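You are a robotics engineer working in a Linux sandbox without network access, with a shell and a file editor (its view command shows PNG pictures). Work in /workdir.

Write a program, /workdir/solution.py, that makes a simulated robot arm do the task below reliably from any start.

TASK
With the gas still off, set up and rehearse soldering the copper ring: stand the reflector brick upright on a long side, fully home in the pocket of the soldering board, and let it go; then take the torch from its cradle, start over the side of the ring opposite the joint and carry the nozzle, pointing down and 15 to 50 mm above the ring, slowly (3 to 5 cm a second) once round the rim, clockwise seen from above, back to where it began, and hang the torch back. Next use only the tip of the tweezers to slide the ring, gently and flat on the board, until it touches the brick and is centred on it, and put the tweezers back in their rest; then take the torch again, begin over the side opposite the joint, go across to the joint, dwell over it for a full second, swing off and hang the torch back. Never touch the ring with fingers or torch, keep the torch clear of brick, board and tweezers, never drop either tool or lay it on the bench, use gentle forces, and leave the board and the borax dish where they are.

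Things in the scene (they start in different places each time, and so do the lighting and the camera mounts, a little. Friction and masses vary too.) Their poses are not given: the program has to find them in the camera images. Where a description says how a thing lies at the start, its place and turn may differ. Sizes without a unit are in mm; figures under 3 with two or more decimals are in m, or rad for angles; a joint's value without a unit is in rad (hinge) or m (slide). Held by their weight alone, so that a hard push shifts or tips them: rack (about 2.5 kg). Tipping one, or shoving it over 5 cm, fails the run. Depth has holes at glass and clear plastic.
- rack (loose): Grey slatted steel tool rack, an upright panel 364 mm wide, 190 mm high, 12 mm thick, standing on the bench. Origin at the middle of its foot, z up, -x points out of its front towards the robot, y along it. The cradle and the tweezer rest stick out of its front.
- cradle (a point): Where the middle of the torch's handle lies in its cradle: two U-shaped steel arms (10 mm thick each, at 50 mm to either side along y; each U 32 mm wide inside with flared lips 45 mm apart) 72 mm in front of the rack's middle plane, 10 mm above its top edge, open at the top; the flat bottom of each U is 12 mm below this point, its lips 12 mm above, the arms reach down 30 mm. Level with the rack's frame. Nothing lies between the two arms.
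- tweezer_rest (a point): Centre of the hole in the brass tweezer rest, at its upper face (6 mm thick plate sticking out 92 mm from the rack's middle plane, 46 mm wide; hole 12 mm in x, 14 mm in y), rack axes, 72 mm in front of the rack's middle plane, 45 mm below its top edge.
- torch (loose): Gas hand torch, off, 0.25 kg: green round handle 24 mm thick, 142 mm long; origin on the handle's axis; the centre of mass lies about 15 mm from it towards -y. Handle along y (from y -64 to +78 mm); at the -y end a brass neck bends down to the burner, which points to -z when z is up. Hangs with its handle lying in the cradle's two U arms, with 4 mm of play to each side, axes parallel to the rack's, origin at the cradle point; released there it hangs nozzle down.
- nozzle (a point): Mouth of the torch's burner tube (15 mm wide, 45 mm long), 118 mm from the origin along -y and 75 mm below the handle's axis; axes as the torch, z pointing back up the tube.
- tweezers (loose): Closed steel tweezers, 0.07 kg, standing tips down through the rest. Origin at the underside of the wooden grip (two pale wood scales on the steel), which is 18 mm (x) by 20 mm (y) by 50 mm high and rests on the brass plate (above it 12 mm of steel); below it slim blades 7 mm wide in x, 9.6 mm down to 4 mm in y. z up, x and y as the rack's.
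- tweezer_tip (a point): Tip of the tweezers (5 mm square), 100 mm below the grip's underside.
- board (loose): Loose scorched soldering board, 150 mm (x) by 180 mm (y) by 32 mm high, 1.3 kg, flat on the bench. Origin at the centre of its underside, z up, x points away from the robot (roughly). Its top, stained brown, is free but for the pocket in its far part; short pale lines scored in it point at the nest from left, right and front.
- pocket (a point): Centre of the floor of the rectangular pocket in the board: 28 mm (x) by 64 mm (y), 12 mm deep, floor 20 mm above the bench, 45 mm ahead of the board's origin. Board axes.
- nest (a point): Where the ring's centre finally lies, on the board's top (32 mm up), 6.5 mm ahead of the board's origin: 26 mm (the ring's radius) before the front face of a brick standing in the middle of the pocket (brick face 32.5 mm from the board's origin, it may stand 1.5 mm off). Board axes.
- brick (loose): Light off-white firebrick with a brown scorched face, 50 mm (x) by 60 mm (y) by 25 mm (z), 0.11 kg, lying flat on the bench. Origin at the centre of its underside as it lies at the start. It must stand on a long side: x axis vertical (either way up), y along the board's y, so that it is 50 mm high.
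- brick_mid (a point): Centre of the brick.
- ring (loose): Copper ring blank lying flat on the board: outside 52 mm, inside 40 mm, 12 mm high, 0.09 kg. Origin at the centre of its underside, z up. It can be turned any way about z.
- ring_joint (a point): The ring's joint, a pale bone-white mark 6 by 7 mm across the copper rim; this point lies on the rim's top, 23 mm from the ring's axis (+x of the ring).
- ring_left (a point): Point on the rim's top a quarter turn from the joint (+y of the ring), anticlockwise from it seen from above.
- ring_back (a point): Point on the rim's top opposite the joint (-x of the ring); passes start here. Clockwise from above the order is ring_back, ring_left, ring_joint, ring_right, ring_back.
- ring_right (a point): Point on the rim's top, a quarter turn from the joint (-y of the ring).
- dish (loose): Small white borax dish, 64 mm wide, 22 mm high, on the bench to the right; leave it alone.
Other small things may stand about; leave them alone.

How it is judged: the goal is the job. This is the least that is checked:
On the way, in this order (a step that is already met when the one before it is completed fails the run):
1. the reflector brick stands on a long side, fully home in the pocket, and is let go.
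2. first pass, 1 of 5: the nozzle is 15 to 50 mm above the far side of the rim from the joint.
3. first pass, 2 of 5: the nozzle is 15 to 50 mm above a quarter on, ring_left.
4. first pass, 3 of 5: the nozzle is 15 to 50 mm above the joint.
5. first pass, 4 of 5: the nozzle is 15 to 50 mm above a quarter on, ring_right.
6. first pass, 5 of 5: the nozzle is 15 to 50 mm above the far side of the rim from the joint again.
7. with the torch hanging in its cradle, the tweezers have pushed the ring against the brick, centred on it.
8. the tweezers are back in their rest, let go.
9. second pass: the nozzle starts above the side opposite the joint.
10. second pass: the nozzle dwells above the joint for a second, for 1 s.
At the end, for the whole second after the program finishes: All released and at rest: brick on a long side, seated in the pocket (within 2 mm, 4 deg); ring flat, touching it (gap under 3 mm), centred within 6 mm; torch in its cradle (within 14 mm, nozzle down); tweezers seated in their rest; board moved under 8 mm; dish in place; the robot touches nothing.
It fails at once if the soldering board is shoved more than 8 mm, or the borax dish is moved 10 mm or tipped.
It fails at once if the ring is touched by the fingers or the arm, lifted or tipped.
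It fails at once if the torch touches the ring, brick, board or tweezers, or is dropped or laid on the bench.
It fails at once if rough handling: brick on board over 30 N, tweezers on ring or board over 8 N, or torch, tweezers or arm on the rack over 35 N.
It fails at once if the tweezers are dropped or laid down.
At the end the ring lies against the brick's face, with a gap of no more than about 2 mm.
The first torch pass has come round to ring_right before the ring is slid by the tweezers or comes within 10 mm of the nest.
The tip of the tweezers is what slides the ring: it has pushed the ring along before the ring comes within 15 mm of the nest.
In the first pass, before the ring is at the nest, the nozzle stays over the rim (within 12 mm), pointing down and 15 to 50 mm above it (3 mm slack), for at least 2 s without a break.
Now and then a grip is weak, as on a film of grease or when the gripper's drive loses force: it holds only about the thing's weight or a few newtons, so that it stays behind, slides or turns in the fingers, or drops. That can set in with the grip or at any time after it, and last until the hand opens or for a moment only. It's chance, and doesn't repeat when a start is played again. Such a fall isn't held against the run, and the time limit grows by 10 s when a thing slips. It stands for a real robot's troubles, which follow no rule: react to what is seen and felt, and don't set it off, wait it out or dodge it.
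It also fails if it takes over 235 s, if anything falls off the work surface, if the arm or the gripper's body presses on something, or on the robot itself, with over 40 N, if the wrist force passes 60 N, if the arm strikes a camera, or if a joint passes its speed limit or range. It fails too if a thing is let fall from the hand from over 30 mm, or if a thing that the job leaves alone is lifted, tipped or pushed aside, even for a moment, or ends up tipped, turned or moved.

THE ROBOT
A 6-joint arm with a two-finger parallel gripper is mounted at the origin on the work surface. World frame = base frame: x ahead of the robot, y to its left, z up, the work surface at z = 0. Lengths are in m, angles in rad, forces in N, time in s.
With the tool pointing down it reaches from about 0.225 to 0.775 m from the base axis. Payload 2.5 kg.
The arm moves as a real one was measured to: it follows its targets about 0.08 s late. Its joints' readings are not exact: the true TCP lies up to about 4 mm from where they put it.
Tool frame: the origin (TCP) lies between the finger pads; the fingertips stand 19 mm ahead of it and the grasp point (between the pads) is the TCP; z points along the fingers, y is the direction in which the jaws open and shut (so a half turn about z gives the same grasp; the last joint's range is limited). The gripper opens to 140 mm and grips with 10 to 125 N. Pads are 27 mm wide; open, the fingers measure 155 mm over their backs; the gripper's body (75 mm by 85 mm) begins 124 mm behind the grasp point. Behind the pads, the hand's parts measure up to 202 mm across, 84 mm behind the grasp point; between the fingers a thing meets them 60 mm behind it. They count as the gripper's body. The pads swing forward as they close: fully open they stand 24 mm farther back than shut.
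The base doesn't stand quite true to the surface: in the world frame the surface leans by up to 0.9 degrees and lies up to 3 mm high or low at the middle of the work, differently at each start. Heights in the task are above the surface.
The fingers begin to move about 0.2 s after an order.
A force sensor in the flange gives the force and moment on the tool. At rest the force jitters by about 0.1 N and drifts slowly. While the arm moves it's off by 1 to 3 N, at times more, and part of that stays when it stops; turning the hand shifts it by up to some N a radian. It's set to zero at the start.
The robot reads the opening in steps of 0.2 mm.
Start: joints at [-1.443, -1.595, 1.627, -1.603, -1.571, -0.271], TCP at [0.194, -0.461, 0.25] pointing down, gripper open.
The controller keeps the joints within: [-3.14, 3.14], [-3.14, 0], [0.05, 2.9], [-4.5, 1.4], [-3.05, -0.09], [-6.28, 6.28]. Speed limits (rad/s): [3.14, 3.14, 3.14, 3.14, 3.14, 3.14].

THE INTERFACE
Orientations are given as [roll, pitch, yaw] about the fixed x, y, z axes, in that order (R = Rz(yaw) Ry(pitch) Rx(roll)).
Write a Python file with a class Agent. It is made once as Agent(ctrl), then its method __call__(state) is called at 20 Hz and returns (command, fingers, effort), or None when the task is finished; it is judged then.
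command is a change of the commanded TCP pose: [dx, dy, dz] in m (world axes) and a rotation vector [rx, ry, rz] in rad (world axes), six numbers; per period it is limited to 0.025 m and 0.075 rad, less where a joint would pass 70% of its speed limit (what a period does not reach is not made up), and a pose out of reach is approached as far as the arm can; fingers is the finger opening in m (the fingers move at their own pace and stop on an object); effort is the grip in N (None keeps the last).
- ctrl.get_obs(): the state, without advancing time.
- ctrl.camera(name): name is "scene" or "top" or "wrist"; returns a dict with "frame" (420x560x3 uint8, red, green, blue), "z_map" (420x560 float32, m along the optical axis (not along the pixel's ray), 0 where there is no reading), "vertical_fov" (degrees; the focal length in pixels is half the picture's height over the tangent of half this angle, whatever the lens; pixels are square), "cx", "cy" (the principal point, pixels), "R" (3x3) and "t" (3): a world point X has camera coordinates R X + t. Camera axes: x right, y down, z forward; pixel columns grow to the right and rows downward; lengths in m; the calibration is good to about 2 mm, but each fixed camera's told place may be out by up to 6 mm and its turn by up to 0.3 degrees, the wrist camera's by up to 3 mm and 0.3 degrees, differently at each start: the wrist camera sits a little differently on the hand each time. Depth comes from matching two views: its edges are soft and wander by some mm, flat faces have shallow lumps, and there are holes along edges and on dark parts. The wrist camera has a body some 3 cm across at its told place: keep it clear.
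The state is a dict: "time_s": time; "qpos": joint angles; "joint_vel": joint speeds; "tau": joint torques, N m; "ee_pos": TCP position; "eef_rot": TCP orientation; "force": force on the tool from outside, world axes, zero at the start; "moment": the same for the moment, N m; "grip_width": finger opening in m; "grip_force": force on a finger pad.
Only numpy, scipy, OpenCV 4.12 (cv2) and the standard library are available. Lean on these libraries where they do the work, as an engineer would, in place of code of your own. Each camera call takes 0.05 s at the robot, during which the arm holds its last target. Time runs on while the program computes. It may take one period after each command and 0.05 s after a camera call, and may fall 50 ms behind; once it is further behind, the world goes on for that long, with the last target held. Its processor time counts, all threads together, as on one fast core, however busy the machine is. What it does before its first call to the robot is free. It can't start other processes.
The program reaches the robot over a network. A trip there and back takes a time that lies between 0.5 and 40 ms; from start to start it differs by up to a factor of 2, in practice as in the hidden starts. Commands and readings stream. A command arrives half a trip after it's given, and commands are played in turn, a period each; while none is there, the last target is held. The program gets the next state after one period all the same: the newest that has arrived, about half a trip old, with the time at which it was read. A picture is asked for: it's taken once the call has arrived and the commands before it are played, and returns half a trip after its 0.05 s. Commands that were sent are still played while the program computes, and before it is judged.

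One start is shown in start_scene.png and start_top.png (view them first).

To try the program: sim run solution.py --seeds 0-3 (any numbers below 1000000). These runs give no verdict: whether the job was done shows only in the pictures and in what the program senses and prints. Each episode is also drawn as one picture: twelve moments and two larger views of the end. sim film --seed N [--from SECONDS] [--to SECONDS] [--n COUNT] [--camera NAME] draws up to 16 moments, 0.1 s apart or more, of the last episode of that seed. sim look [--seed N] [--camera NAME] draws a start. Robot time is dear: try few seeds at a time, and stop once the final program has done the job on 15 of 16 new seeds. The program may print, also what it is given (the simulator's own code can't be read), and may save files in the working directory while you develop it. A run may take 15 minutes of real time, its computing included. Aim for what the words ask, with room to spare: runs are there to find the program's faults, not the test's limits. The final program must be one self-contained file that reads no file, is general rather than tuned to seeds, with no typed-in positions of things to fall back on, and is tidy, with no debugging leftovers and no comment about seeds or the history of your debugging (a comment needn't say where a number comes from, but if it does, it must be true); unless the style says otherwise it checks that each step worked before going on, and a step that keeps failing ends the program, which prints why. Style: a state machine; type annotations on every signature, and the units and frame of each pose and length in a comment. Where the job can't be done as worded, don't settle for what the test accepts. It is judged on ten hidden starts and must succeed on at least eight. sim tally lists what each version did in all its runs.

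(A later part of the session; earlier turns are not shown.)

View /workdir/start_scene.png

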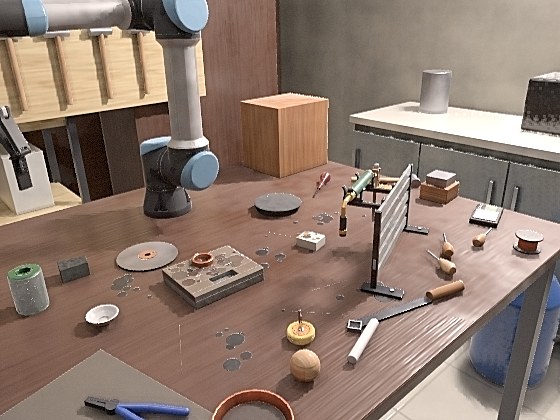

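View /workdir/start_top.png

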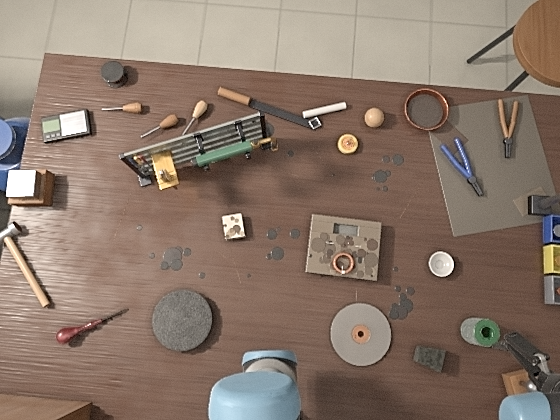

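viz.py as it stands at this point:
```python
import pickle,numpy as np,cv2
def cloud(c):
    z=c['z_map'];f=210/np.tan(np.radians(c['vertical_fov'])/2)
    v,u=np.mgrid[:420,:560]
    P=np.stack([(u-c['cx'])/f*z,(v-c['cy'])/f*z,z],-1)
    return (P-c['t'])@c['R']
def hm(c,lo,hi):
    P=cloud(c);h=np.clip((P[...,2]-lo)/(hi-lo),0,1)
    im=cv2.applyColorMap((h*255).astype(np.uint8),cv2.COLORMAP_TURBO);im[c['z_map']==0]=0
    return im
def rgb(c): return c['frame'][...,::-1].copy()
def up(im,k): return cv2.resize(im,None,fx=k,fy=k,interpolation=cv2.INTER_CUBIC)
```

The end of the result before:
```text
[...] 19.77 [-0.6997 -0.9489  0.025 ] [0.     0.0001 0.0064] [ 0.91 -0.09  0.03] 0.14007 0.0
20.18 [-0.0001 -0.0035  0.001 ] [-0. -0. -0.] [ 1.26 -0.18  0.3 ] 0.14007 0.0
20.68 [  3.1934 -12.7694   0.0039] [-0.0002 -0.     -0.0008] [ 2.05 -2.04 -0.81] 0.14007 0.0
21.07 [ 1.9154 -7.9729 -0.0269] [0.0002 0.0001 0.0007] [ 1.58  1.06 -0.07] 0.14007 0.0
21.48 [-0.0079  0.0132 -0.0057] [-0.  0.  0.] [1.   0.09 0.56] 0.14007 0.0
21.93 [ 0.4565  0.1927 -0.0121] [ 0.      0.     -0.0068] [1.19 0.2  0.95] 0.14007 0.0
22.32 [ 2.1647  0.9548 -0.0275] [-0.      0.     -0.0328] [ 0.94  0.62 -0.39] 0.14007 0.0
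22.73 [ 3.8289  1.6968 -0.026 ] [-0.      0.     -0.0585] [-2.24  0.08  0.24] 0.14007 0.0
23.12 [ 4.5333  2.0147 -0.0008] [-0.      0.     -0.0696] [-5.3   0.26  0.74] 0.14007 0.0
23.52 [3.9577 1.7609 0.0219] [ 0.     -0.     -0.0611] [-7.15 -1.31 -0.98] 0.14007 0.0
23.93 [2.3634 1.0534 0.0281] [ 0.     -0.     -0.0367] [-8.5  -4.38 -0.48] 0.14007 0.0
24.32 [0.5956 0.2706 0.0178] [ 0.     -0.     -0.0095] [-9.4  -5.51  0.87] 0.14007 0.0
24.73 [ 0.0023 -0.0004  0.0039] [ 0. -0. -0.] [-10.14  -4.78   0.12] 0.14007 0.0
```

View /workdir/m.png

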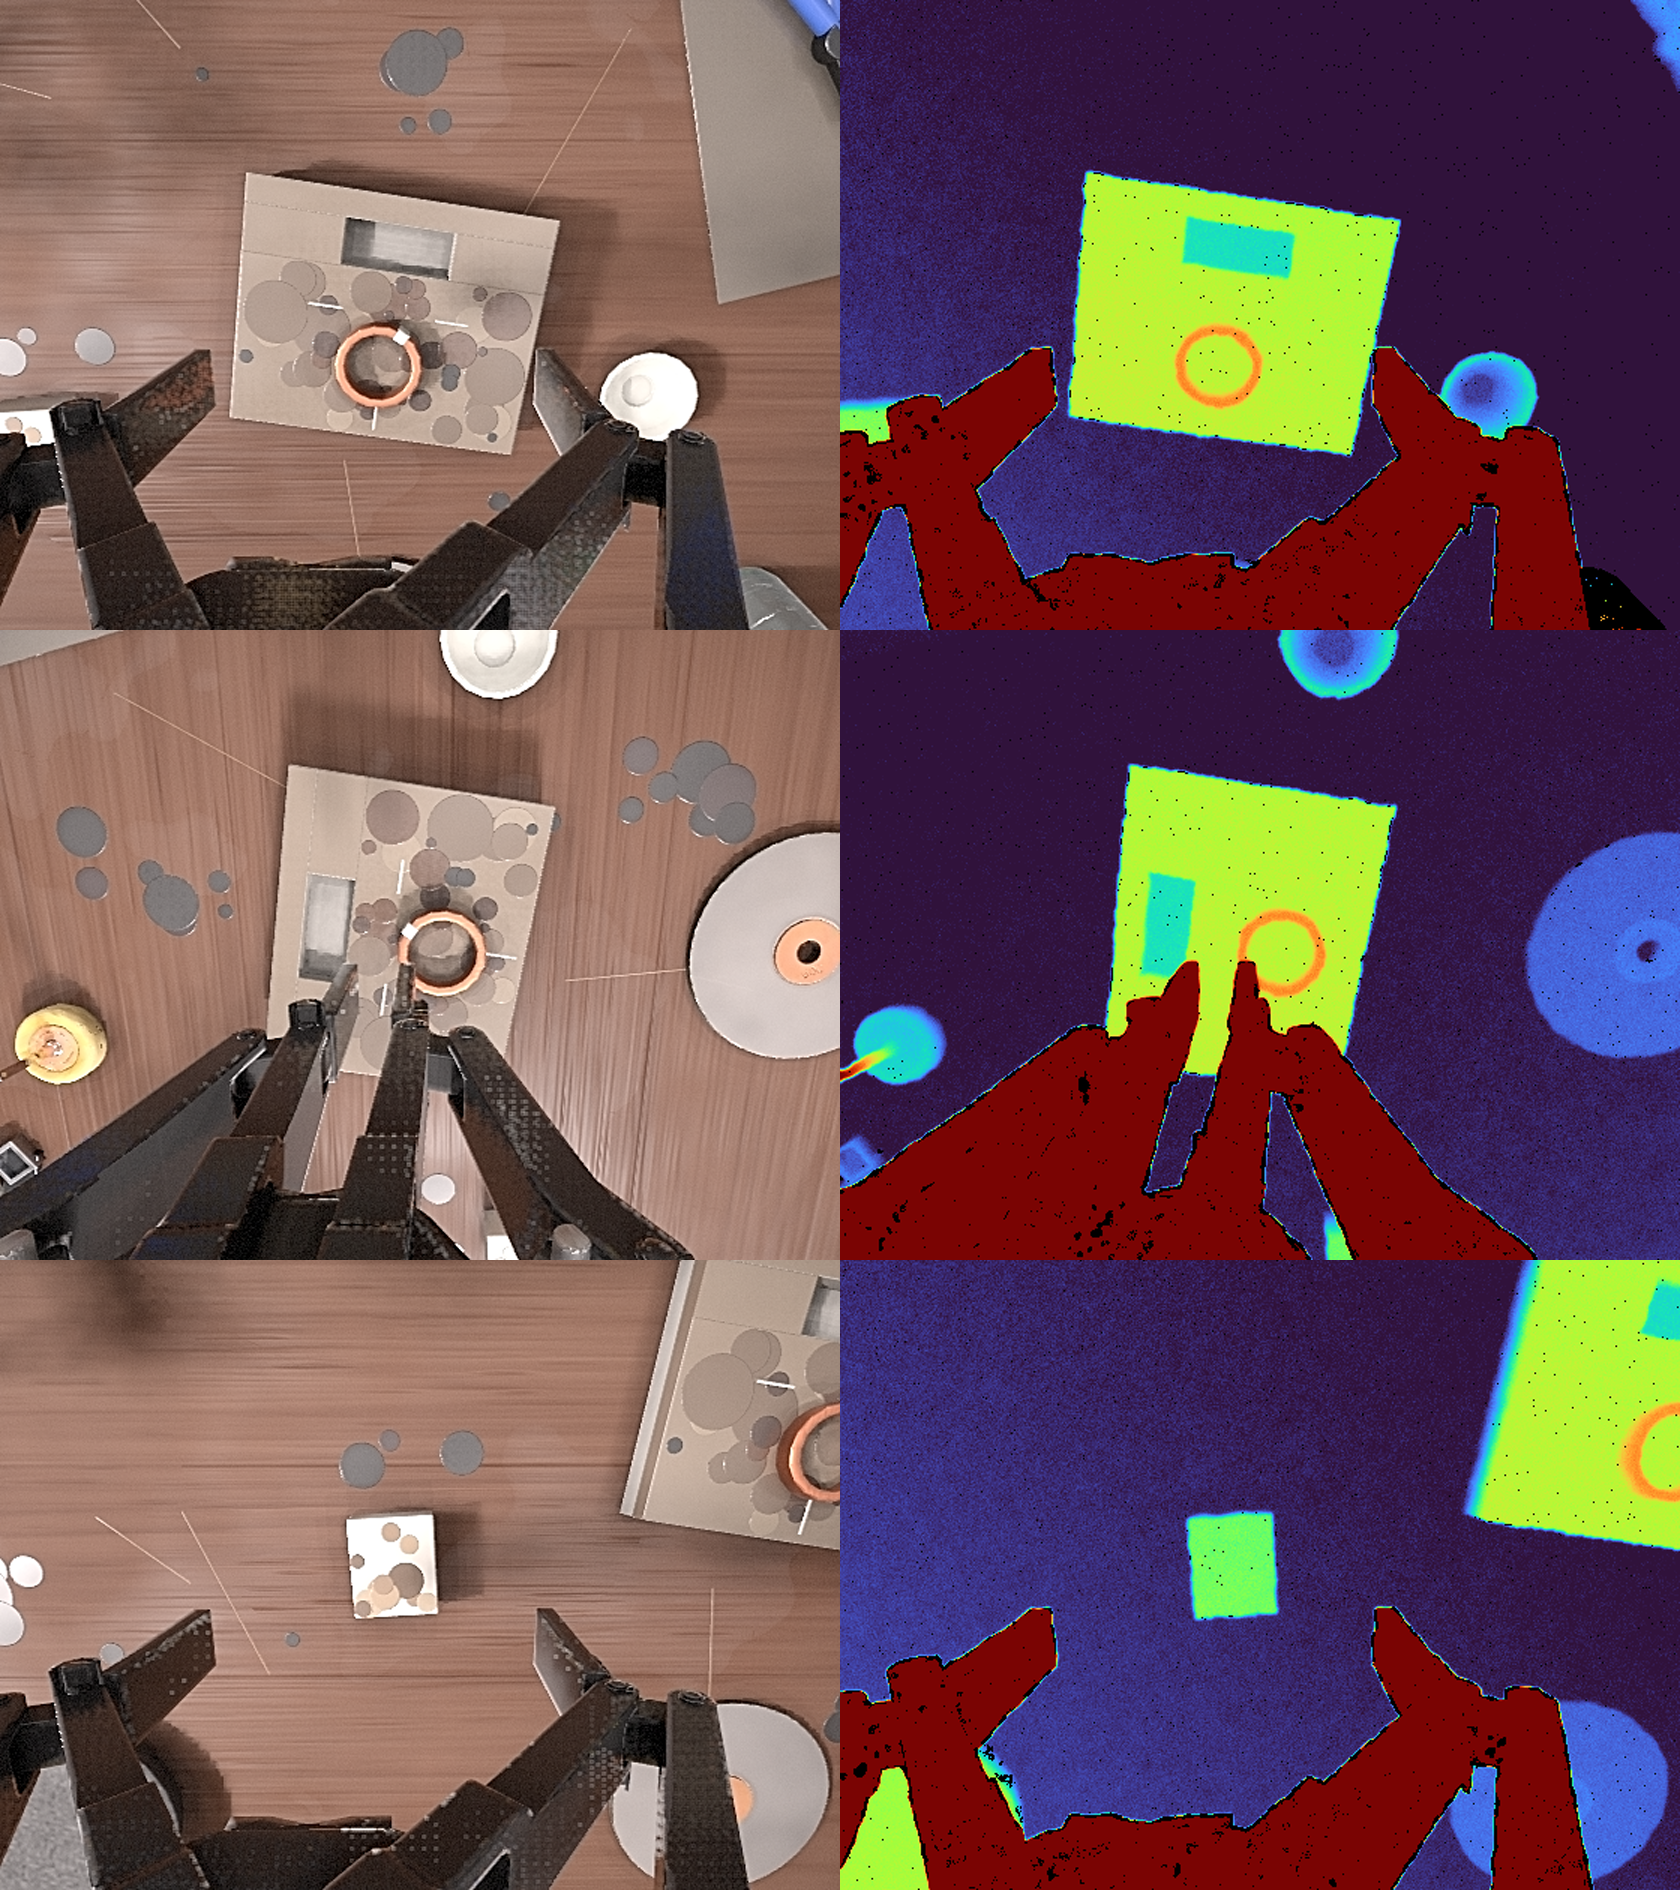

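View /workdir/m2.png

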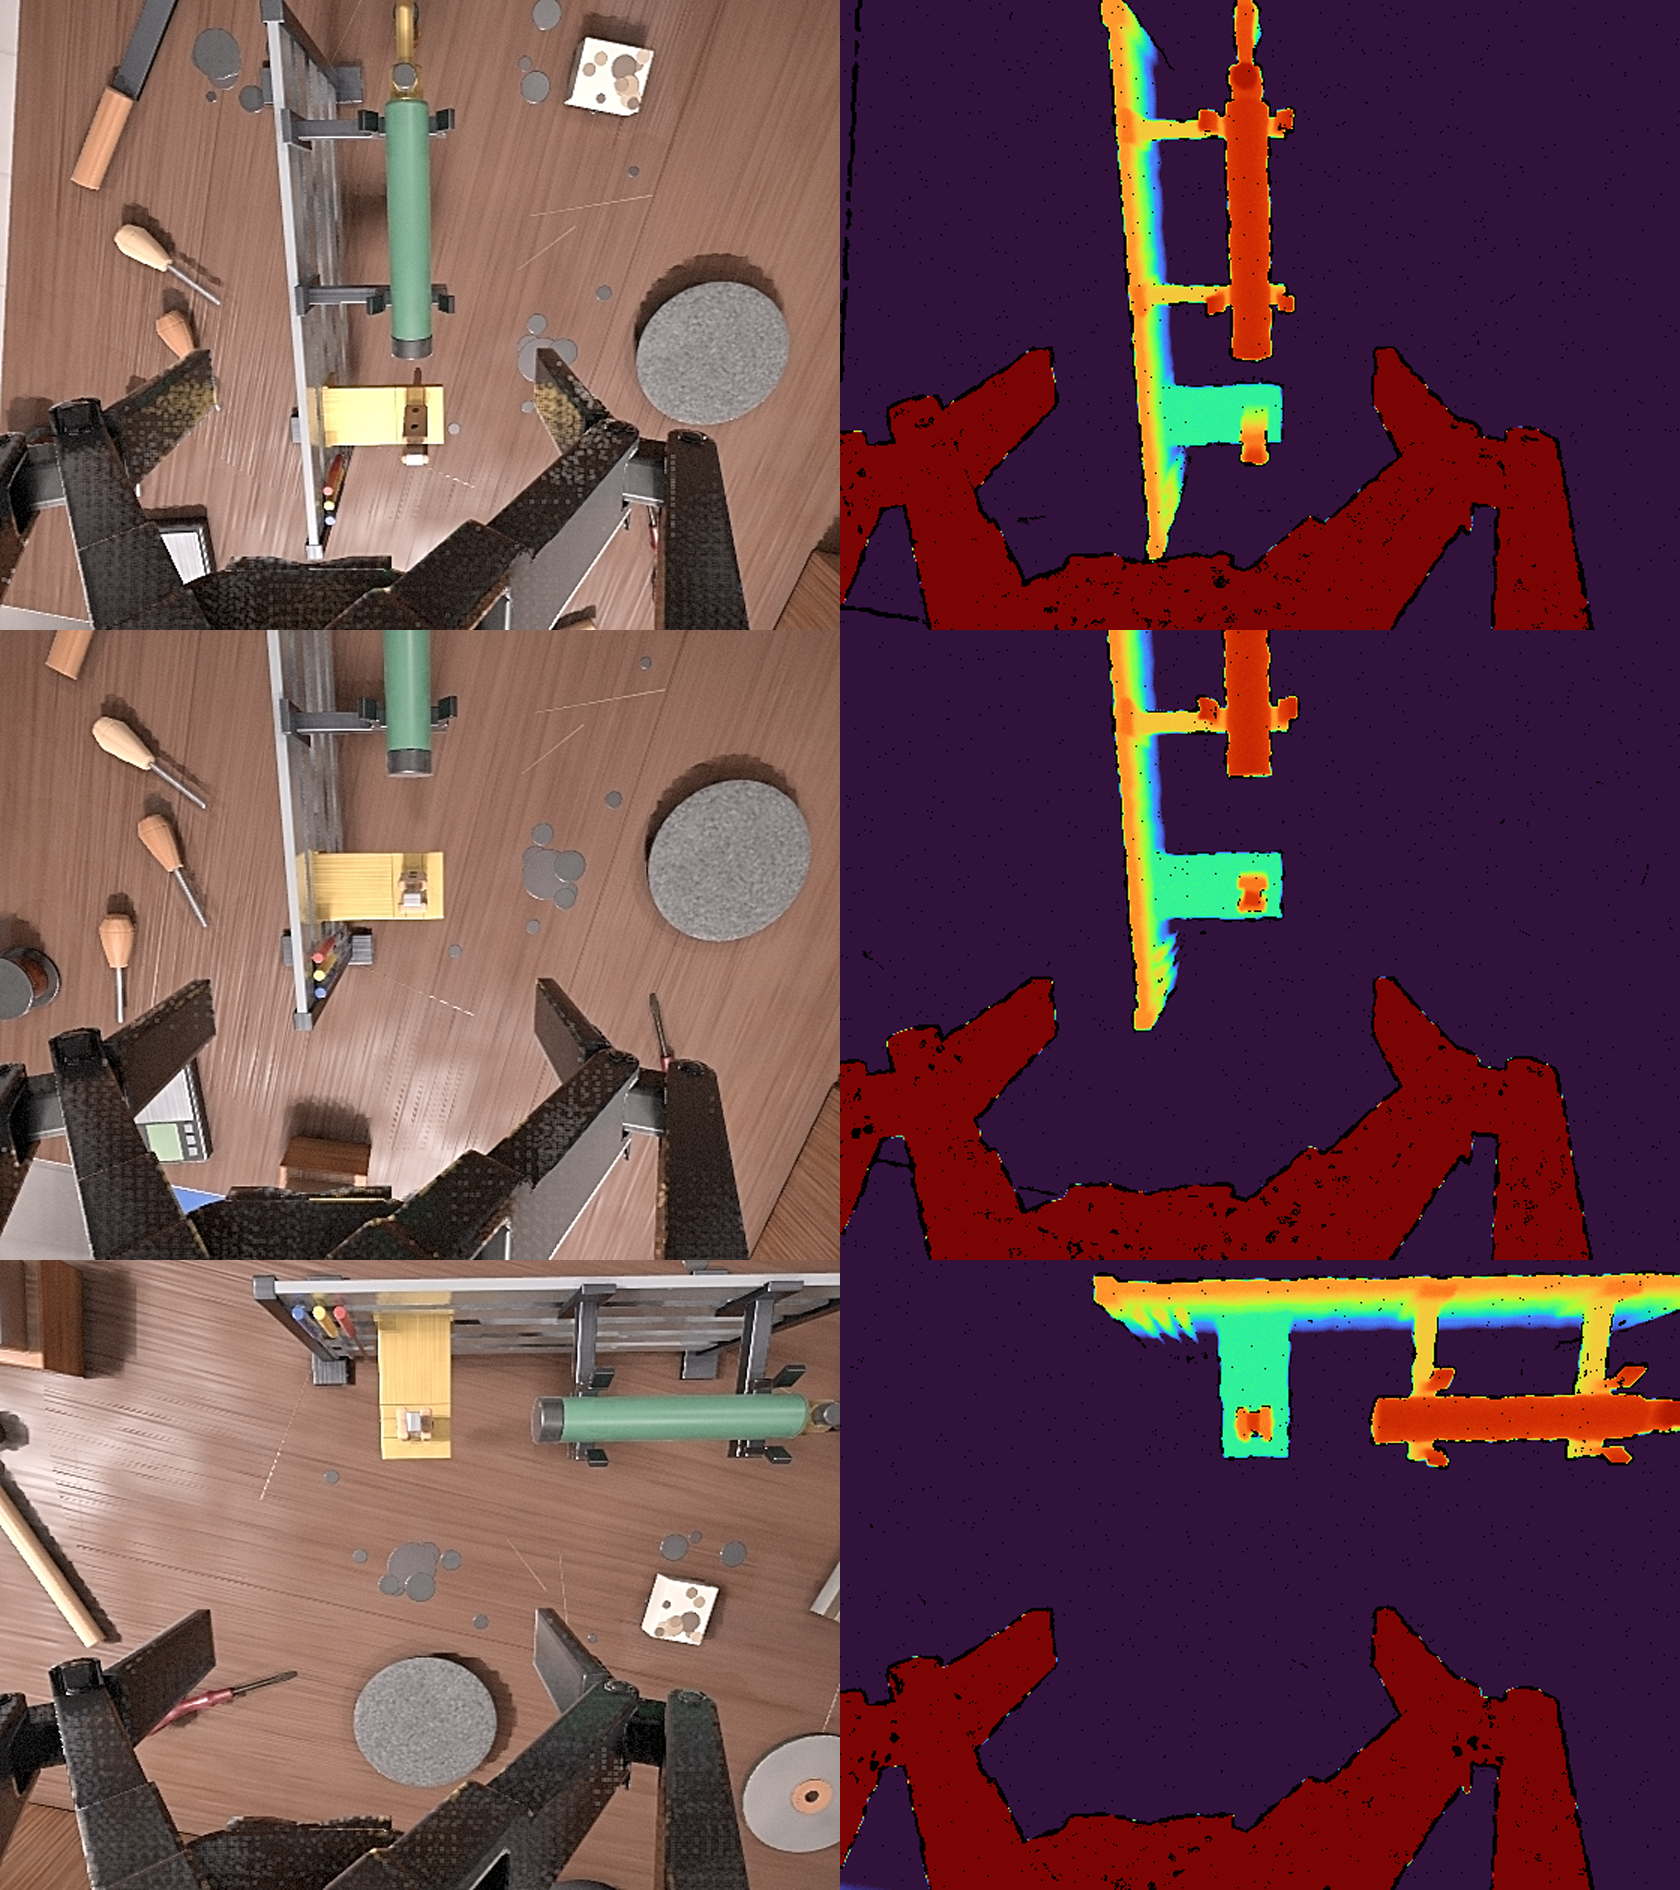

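```bash
cd /workdir; cat >> viz.py <<'E'
from scipy.spatial.transform import Rotation as Ro
np.set_printoptions(precision=4,suppress=True,linewidth=170)
def tool(st,P): return (P-st['ee_pos'])@Ro.from_euler('xyz',st['eef_rot']).as_matrix()
def scatter(P,C,i,j,lim,s=3,grid=10,flip=False):
    (a0,a1),(b0,b1)=lim
    im=np.full((int((b1-b0)*s),int((a1-a0)*s),3),255,np.uint8)
    H=im.shape[0]
    fy=(lambda b:((b-b0)*s)) if flip else (lambda b:((b1-b)*s))
    for a in range(int(np.ceil(a0/grid))*grid,int(a1),grid):
        cv2.line(im,(int((a-a0)*s),0),(int((a-a0)*s),9999),(200,200,200) if a%(grid*5) else (255,150,150),1)
        if a%(2*grid)==0: cv2.putText(im,str(a),(int((a-a0)*s),12),0,.35,(0,0,0))
    for b in range(int(np.ceil(b0/grid))*grid,int(b1),grid):
        cv2.line(im,(0,int(fy(b))),(9999,int(fy(b))),(200,200,200) if b%(grid*5) else (255,150,150),1)
        if b%(2*grid)==0: cv2.putText(im,str(b),(0,int(fy(b))),0,.35,(0,0,0))
    u=((P[:,i]*1e3-a0)*s).astype(int);v=fy(P[:,j]*1e3).astype(int)
    m=(u>=0)&(u<im.shape[1]-1)&(v>=0)&(v<H-1)
    C=np.broadcast_to(np.array(C,np.uint8),(len(P),3))
    for du in (0,1):
        for dv in (0,1): im[v[m]+dv,u[m]+du]=C[m]
    return im
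def grid(rows):
    def pad(im,h,w): return cv2.copyMakeBorder(im,0,h-im.shape[0],0,w-im.shape[1],cv2.BORDER_CONSTANT,value=(90,90,90))
    R=[np.hstack([pad(i,max(j.shape[0] for j in r)+2,i.shape[1]+2) for i in r]) for r in rows]
    return np.vstack([pad(r,r.shape[0],max(j.shape[1] for j in R)) for r in R])
E
python3 -c "
from viz import *
log,pics=pickle.load(open('data/ex_4363.pkl','rb'))
rows=[]
for n,s,c in pics:
  if n in('w0','w0.02','w0.06','w0.14'):
    c=c['wrist'];T=tool(s,cloud(c));m=(c['z_map']>0)&(T[...,2]<.04)
    P=T[m];C=cv2.applyColorMap(np.clip((P[:,0]+.02)/.06*255,0,255).astype(np.uint8),cv2.COLORMAP_TURBO)[:,0]
    rows.append([scatter(P,C,1,2,((-120,120),(-130,30)),flip=True),scatter(P,C,0,2,((-50,50),(-130,30)),flip=True)])
cv2.imwrite('m.png',grid([rows[0]+rows[1],rows[2]+rows[3]]))
for f in ('4363','28087','51361'):
  log,pics=pickle.load(open('data/ex_%s.pkl'%f,'rb'))
  for n,s,c in pics:
    if n[0]=='w' or n=='start':
      c=c['wrist'];T=tool(s,cloud(c));m=(c['z_map']>0)&(T[...,2]<.04)&(T[...,2]>-.04);P=T[m]*1e3;w=s['grip_width']*500
      o=[]
      for sg in(-1,1):
        Q=P[(P[:,1]*sg>0)]
        if len(Q)<20: continue
        zt=np.percentile(Q[:,2],99);Q=Q[Q[:,2]>zt-25]
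        inner=Q[(abs(Q[:,0])<7)&(Q[:,2]<zt-4)];side=Q[(Q[:,0]>9)&(Q[:,2]<zt-4)]
        o+=[zt,np.median(inner[:,1])-sg*w if len(inner) else np.nan,np.percentile(side[:,0],70)]
      print(f,n,np.round(o,1))
"
for s in $(seq 7 26); do sim look --seed $s --camera top >/dev/null; done; ls pics | tr '\n' ' '
python3 -c "
import cv2,numpy as np,glob,re
fs=sorted(glob.glob('pics/look_*.png'),key=lambda f:int(re.findall(r'\d+',f)[0]))[-20:]
im=[cv2.imread(f)[90:310,60:480] for f in fs]
cv2.imwrite('m2.png',np.vstack([np.hstack(im[i:i+4]) for i in range(0,20,4)]))"
```

View /workdir/m.png

View /workdir/m2.png

```text
film_9_0.png film_9_1.png film_9_2.png look_1.png look_10.png look_11.png look_12.png look_13.png look_14.png look_15.png look_16.png look_17.png look_18.png look_19.png look_2.png look_20.png look_21.png look_22.png look_23.png look_24.png look_25.png look_26.png look_27.png look_28.png look_3.png look_4.png look_5.png look_6.png look_7.png look_8.png look_9.png 
Traceback (most recent call last):
  File "<string>", line 22, in <module>
    o+=[zt,np.median(inner[:,1])-sg*w if len(inner) else np.nan,np.percentile(side[:,0],70)]
                                                                ~~~~~~~~~~~~~^^^^^^^^^^^^^^
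IndexError: index -1 is out of bounds for axis 0 with size 0
```

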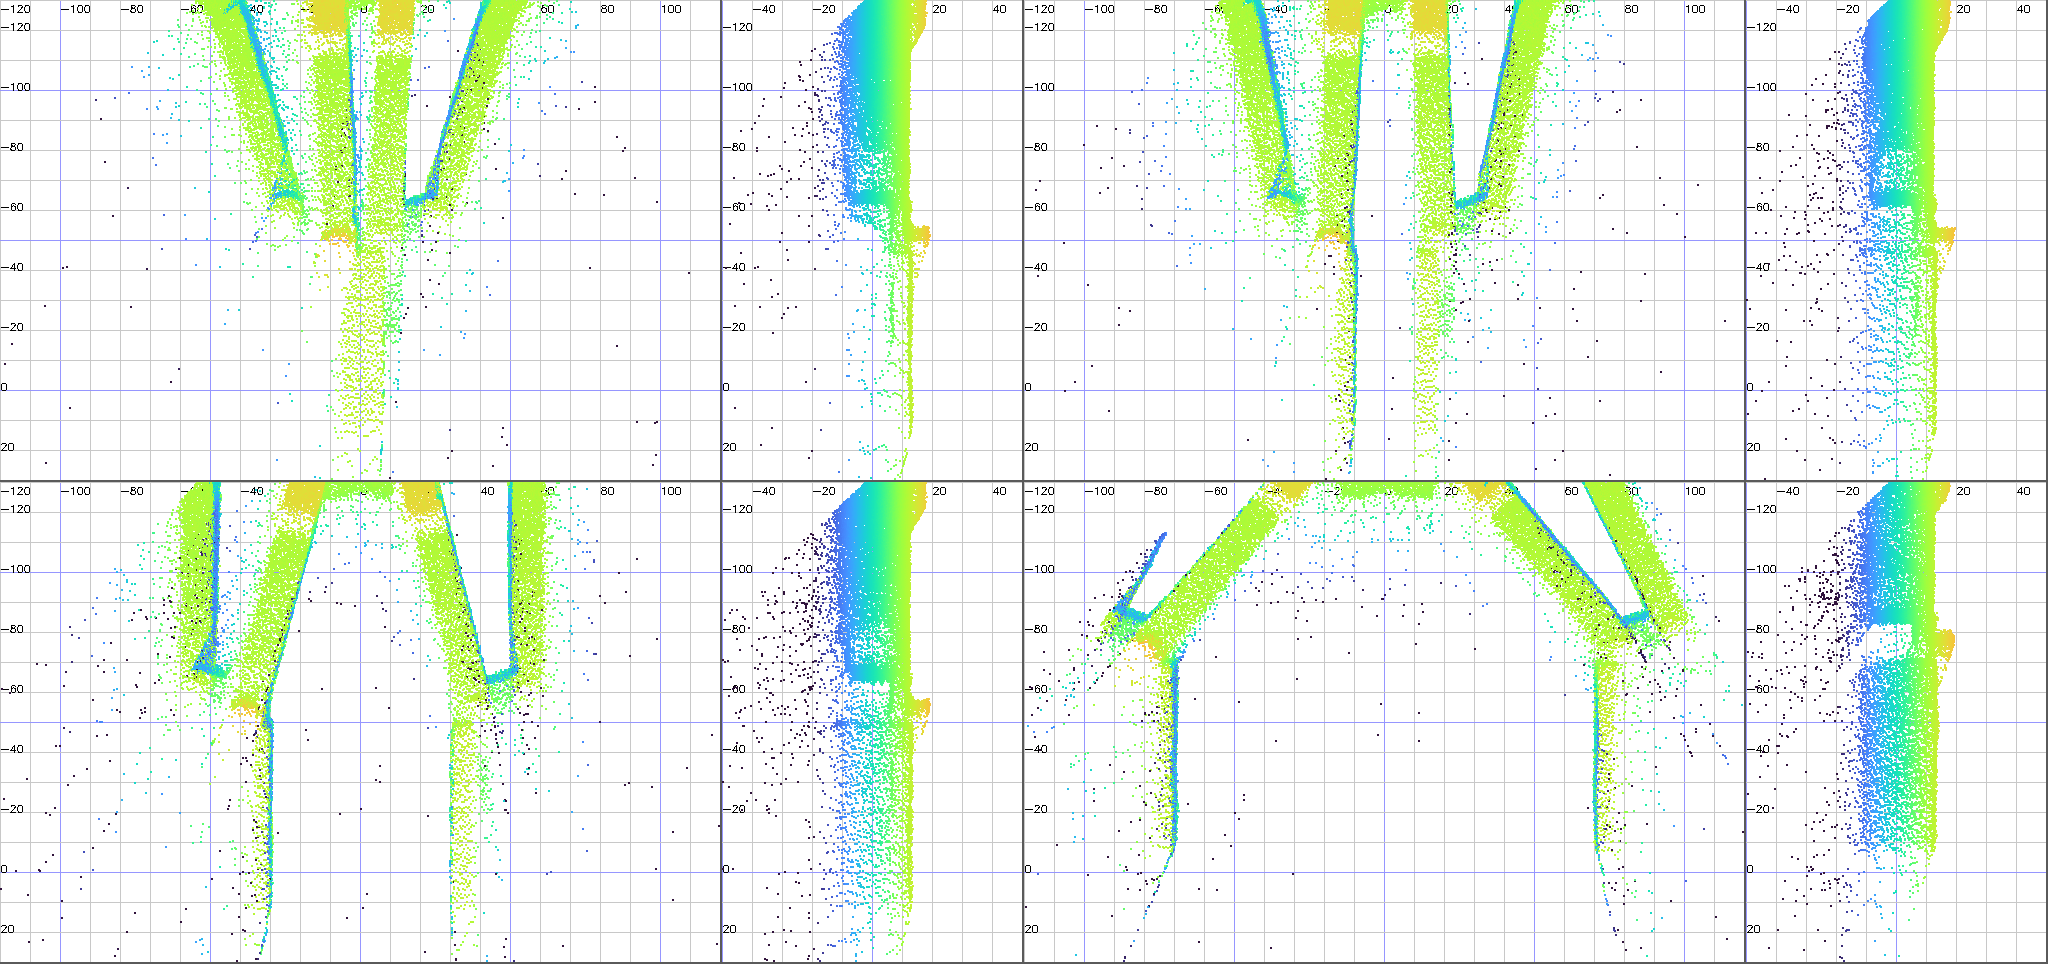

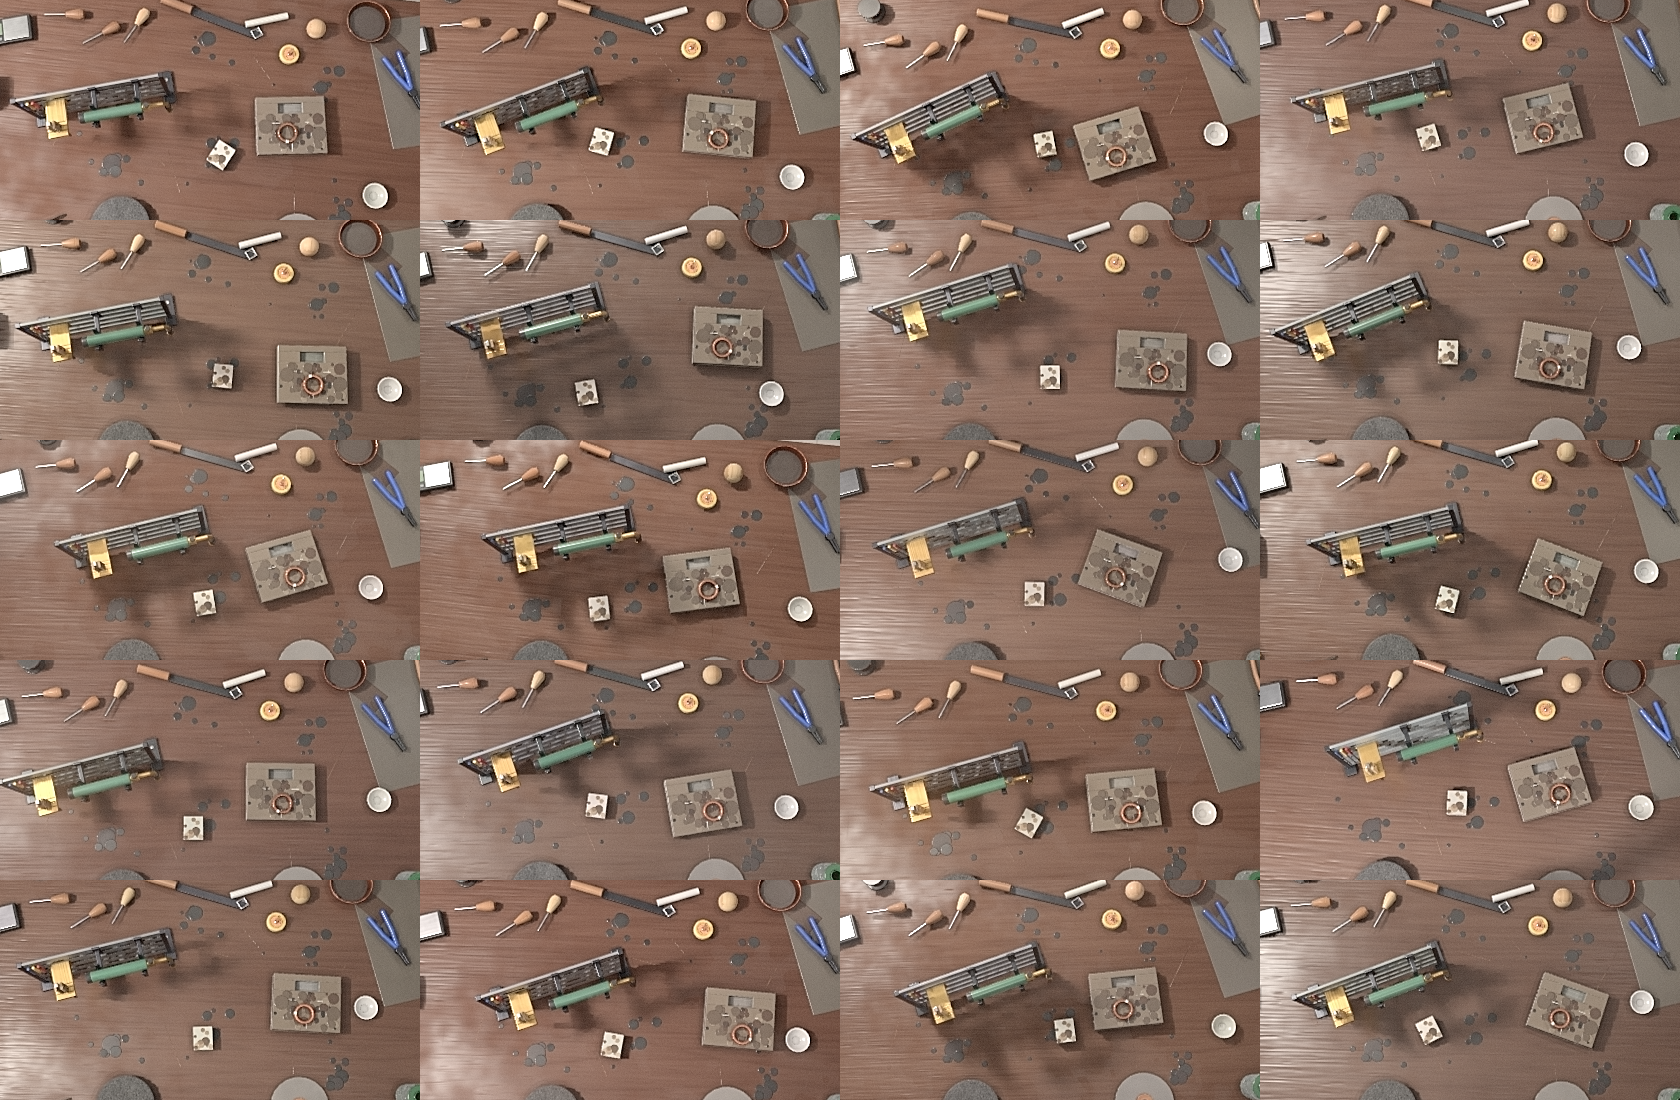

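```bash
cd /workdir; cat > t1.py <<'E'
from viz import *
log,pics=pickle.load(open('data/ex_4363.pkl','rb'))
Ps=[];Cs=[]
for n,s,c in pics:
  if n in('torch','tweez','rackfront'):
    c=c['wrist'];P=cloud(c);z=c['z_map'];rng=cv2.dilate(z,np.ones((3,3)))-cv2.erode(z,np.ones((3,3)))
    m=(z>0)&(P[...,2]>.02)&(P[...,2]<.24)&(rng<.012);Ps.append(P[m]);Cs.append(rgb(c)[m])
P=np.vstack(Ps);C=np.vstack(Cs)
g=(C[:,1].astype(int)-C[:,2]>25);G=P[g];mu=G.mean(0);ay=np.linalg.svd(G-mu,full_matrices=False)[2][0];ay*=np.sign(ay[1])
az=np.array([.002,-.009,1]);az-=ay*(az@ay);ax=np.cross(ay,az);R=np.c_[ax,ay,az];Q=(P-mu)@R
G=Q[g];Q-=[0,G[:,1].min()+.064,G[:,2].max()-.013]
o=np.argsort(Q[:,2])
a=scatter(Q[o],C[o],1,0,((-140,260),(-40,100)),s=4)
m=abs(Q[:,0])<.014;b=scatter(Q[m],C[m],1,2,((-140,260),(-160,40)),s=4)
cv2.imwrite('m.png',grid([[a],[b]]))
D={n:c for n,s,c in pics}
c=D['board0']['wrist'];c2=D['torch']['scene'];c3=D['tweez']['wrist'];c4=D['torch']['wrist']
cv2.imwrite('m2.png',grid([[up(rgb(c)[105:310,145:385],4),up(hm(c,.015,.055)[105:310,145:385],4)],[up(rgb(c2)[150:300,320:440],5),up(rgb(c3)[130:220,230:310],8),up(rgb(c4)[230:320,240:310],8)]]))
E
python3 t1.py
```

View /workdir/m.png

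View /workdir/m2.png

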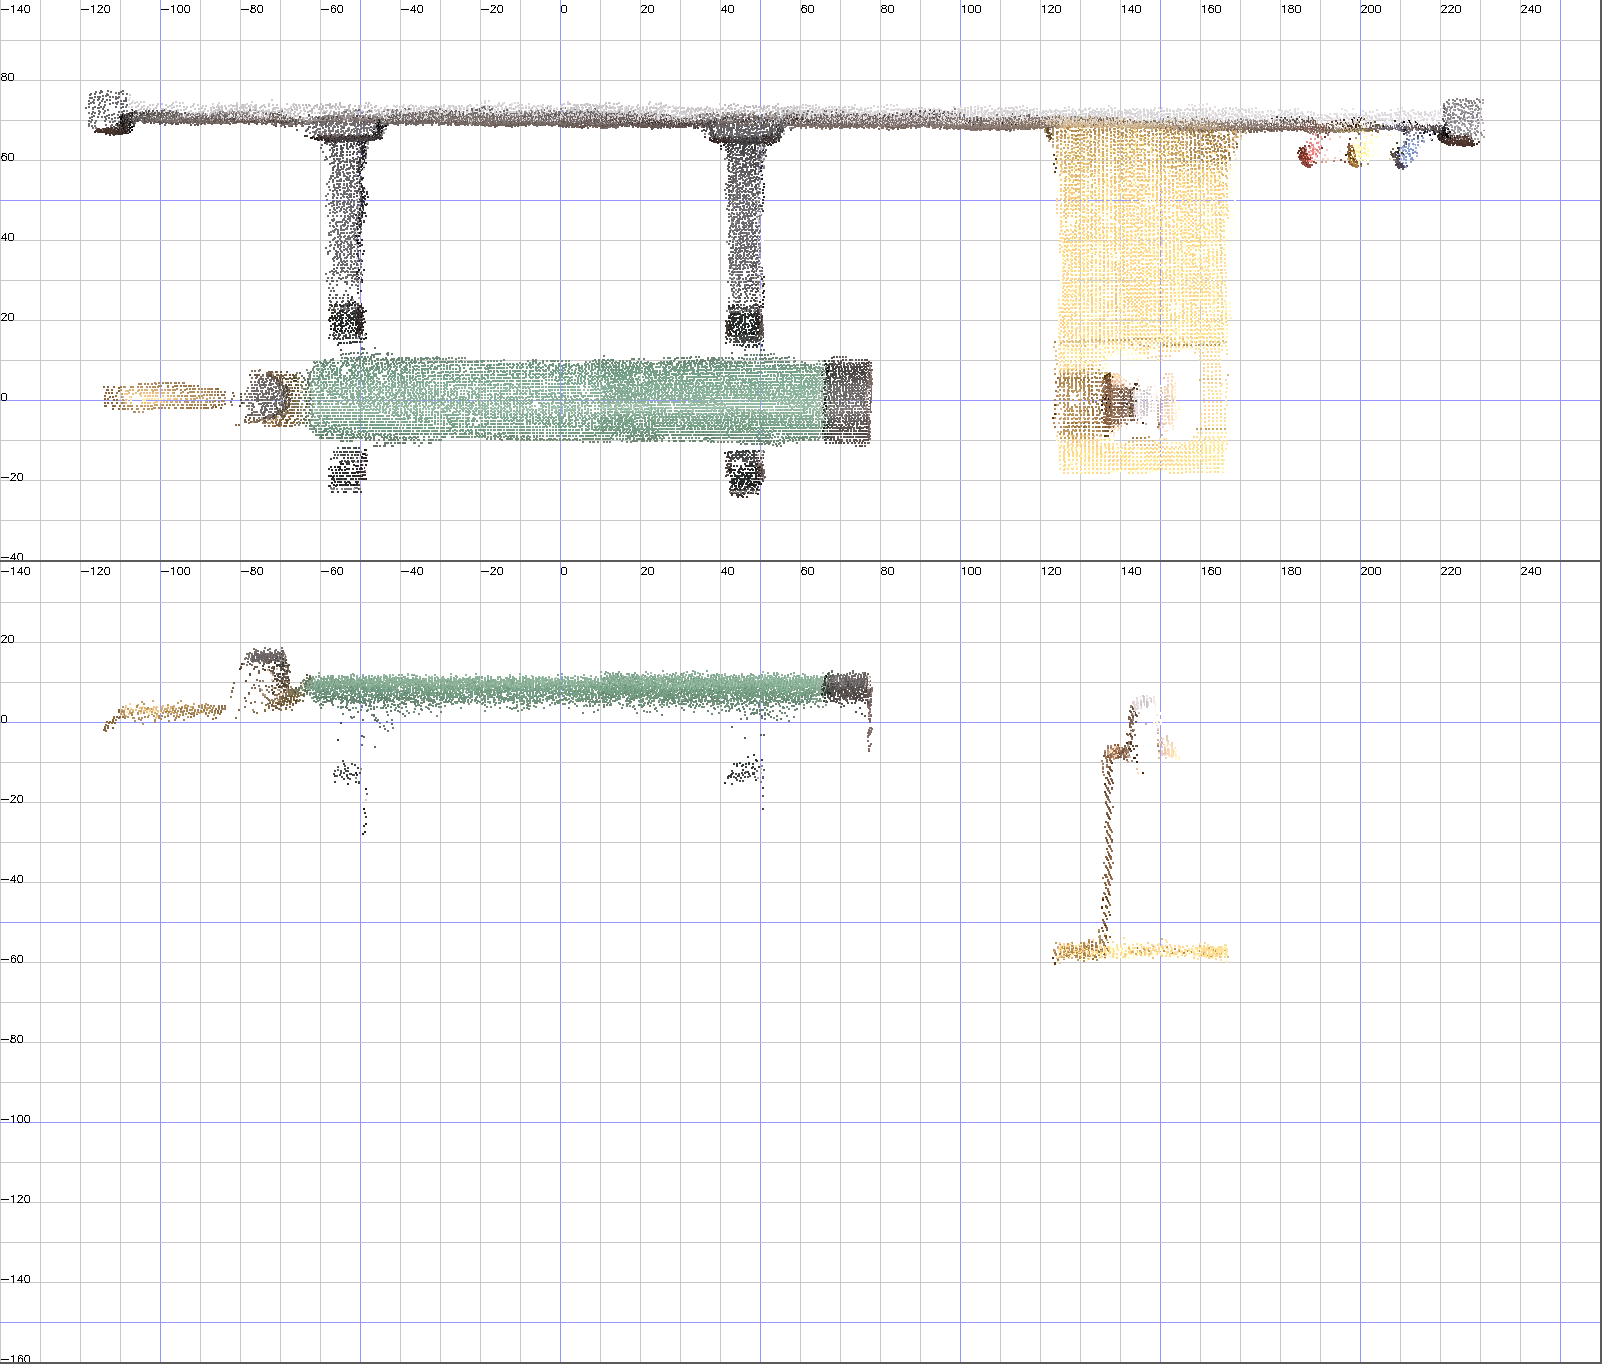

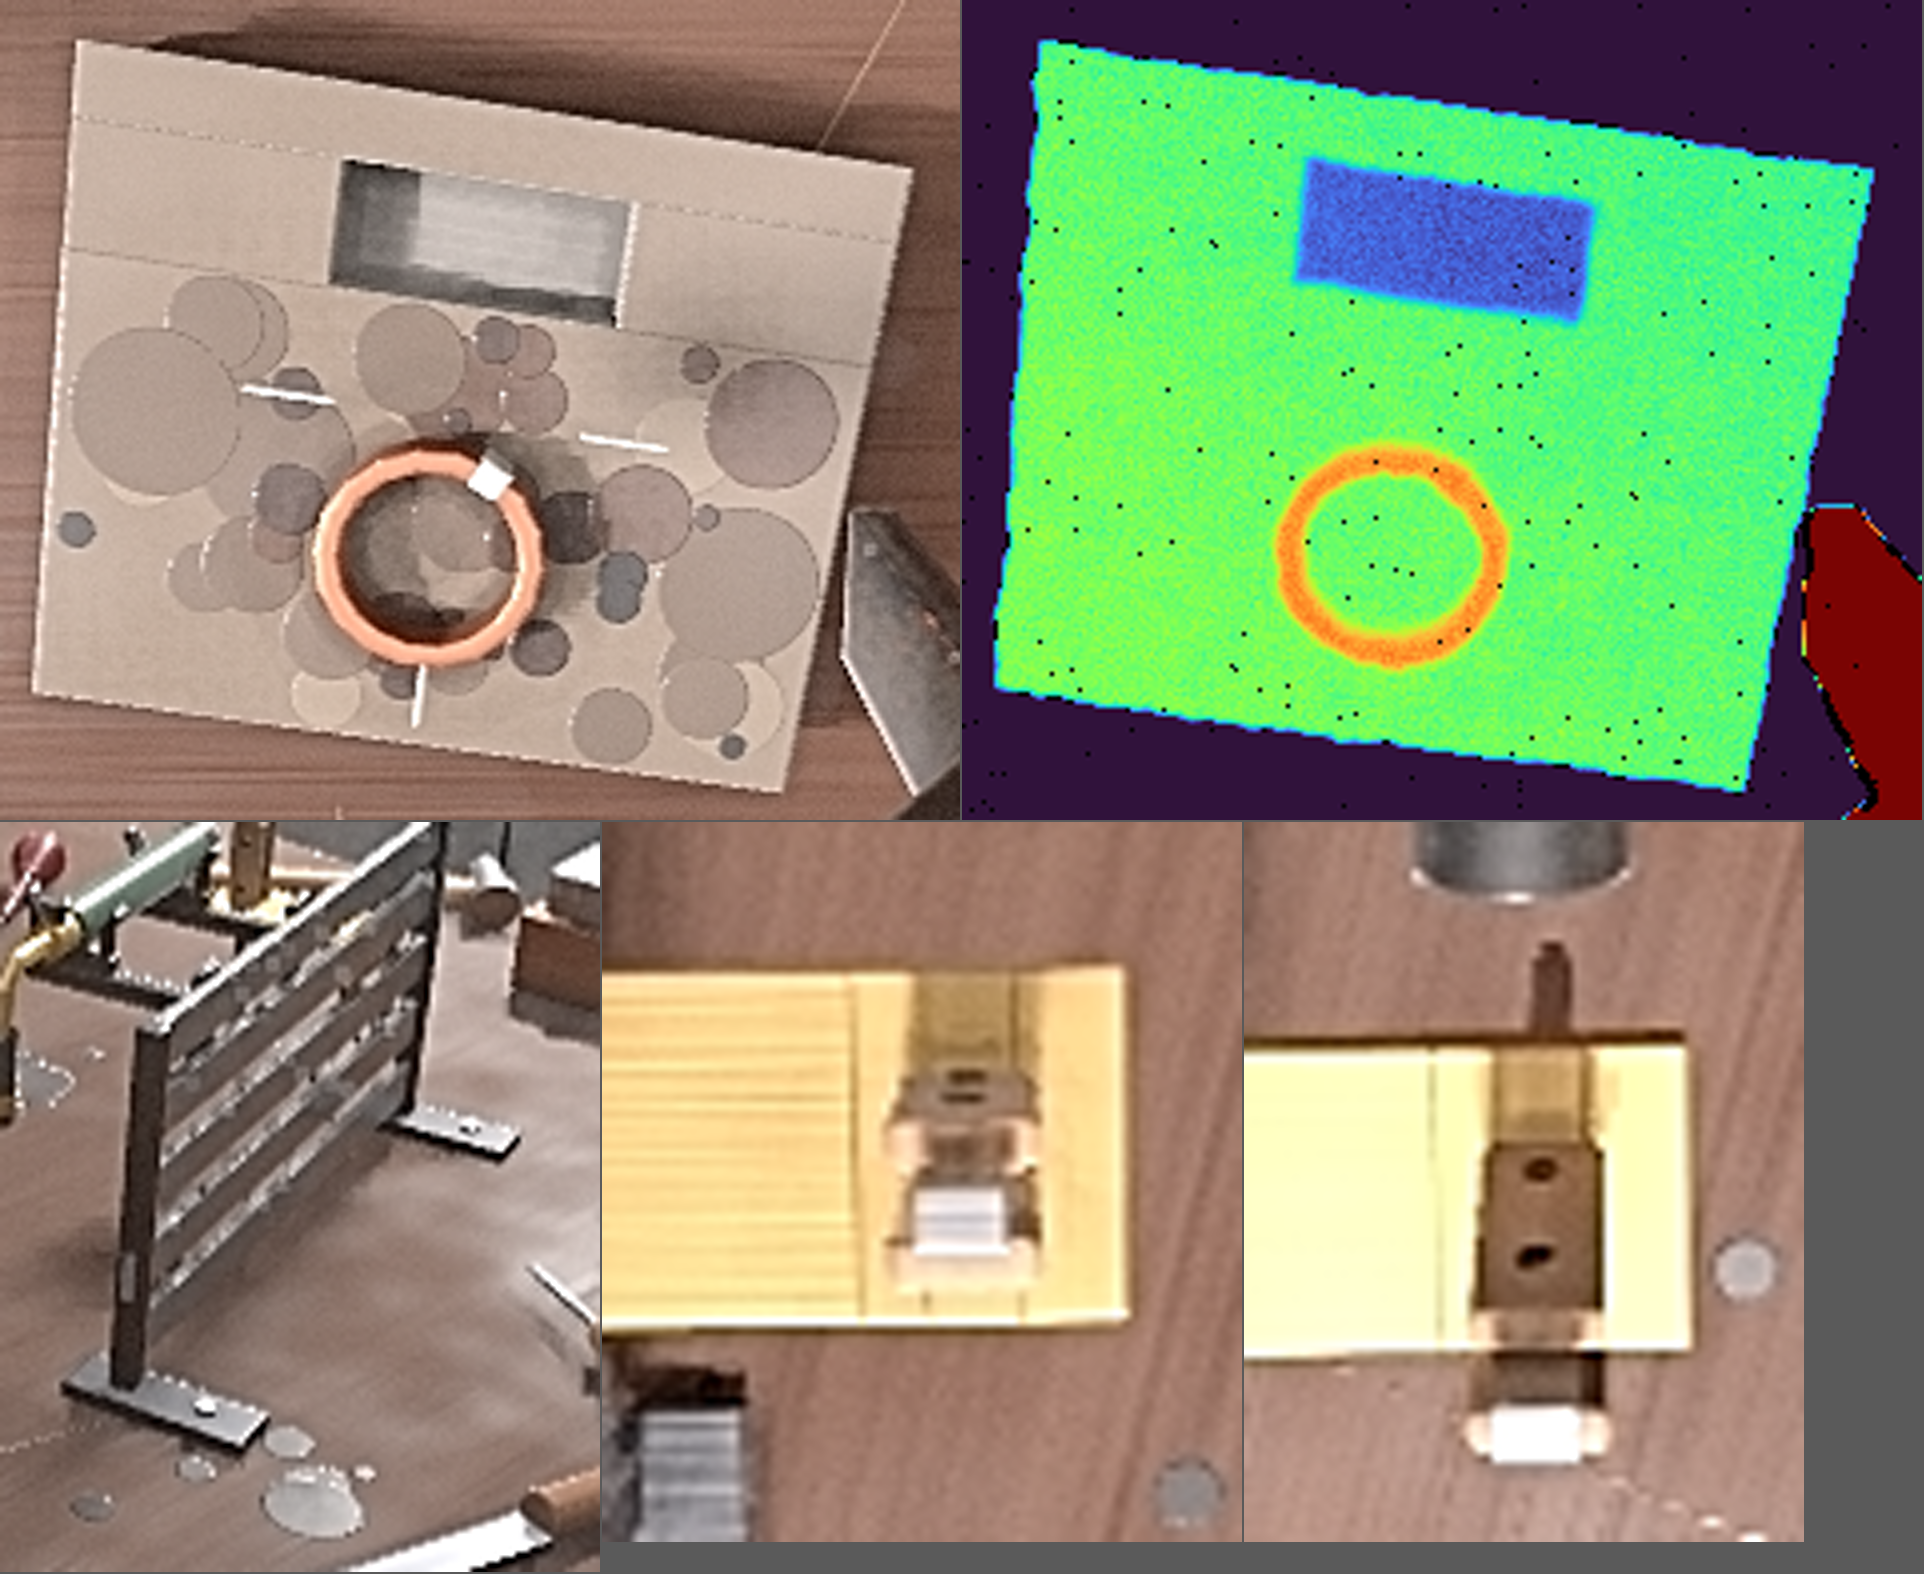

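```bash
cd /workdir; cat > t2.py <<'E'
from viz import *
import glob
def feats(s,c):
    z=c['z_map'];T=tool(s,cloud(c));k=np.ones((5,5),np.uint8);zz=cv2.medianBlur(z,3);rng=cv2.dilate(zz,k)-cv2.erode(zz,k)
    P=T[(z>0)&(T[...,2]<.03)&(rng<.02)]*1e3
    o=[]
    for sg in(-1,1):
        Q=P[P[:,1]*sg>0]*[1,sg,1]
        pad=Q[(Q[:,2]>-60)&(Q[:,2]<-15)&(abs(Q[:,0])<7)&(abs(Q[:,1]-70)<6)]
        kn=Q[(Q[:,2]>-118)&(Q[:,2]<-85)&(abs(Q[:,0])<7)]
        d=(kn[:,1]*.762-kn[:,2]*.648);kn=kn[abs(d-103)<7];d=d[abs(d-103)<7]
        sd=Q[(Q[:,2]>-118)&(Q[:,2]<-85)];e=sd[:,1]*.762-sd[:,2]*.648;sd=sd[(abs(e-109)<2.5)]
        ps=Q[(Q[:,2]>-62)&(Q[:,2]<-20)&(abs(Q[:,1]-np.median(pad[:,1])-3.7)<1.5)&(Q[:,0]>8)]
        o+=[np.median(pad[:,1]),np.median(d),np.polyfit(kn[:,2],kn[:,1],1)[0],np.median(sd[:,0]),np.median(ps[:,0]),len(ps)]
    return np.round(o,2)
for f in sorted(glob.glob('data/start_*')):
    d=pickle.load(open(f,'rb'));print(f,feats(d['st'],d['wrist']))
for f in sorted(glob.glob('data/ex_*')):
  log,pics=pickle.load(open(f,'rb'))
  for n,s,c in pics:
    if n in('start','board0','brick'): print(f,n,feats(s,c['wrist']))
E
python3 t2.py
```

```text
numpy/_core/fromnumeric.py:3860: RuntimeWarning: Mean of empty slice.
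  return _methods._mean(a, axis=axis, dtype=dtype,
numpy/_core/_methods.py:144: RuntimeWarning: invalid value encountered in scalar divide
  ret = ret.dtype.type(ret / rcount)
Traceback (most recent call last):
  File "/workdir/t2.py", line 17, in <module>
    d=pickle.load(open(f,'rb'));print(f,feats(d['st'],d['wrist']))
                                        ~~~~~^^^^^^^^^^^^^^^^^^^^
  File "/workdir/t2.py", line 14, in feats
    o+=[np.median(pad[:,1]),np.median(d),np.polyfit(kn[:,2],kn[:,1],1)[0],np.median(sd[:,0]),np.median(ps[:,0]),len(ps)]
                                         ~~~~~~~~~~^^^^^^^^^^^^^^^^^^^
TypeError: expected non-empty vector for x
```

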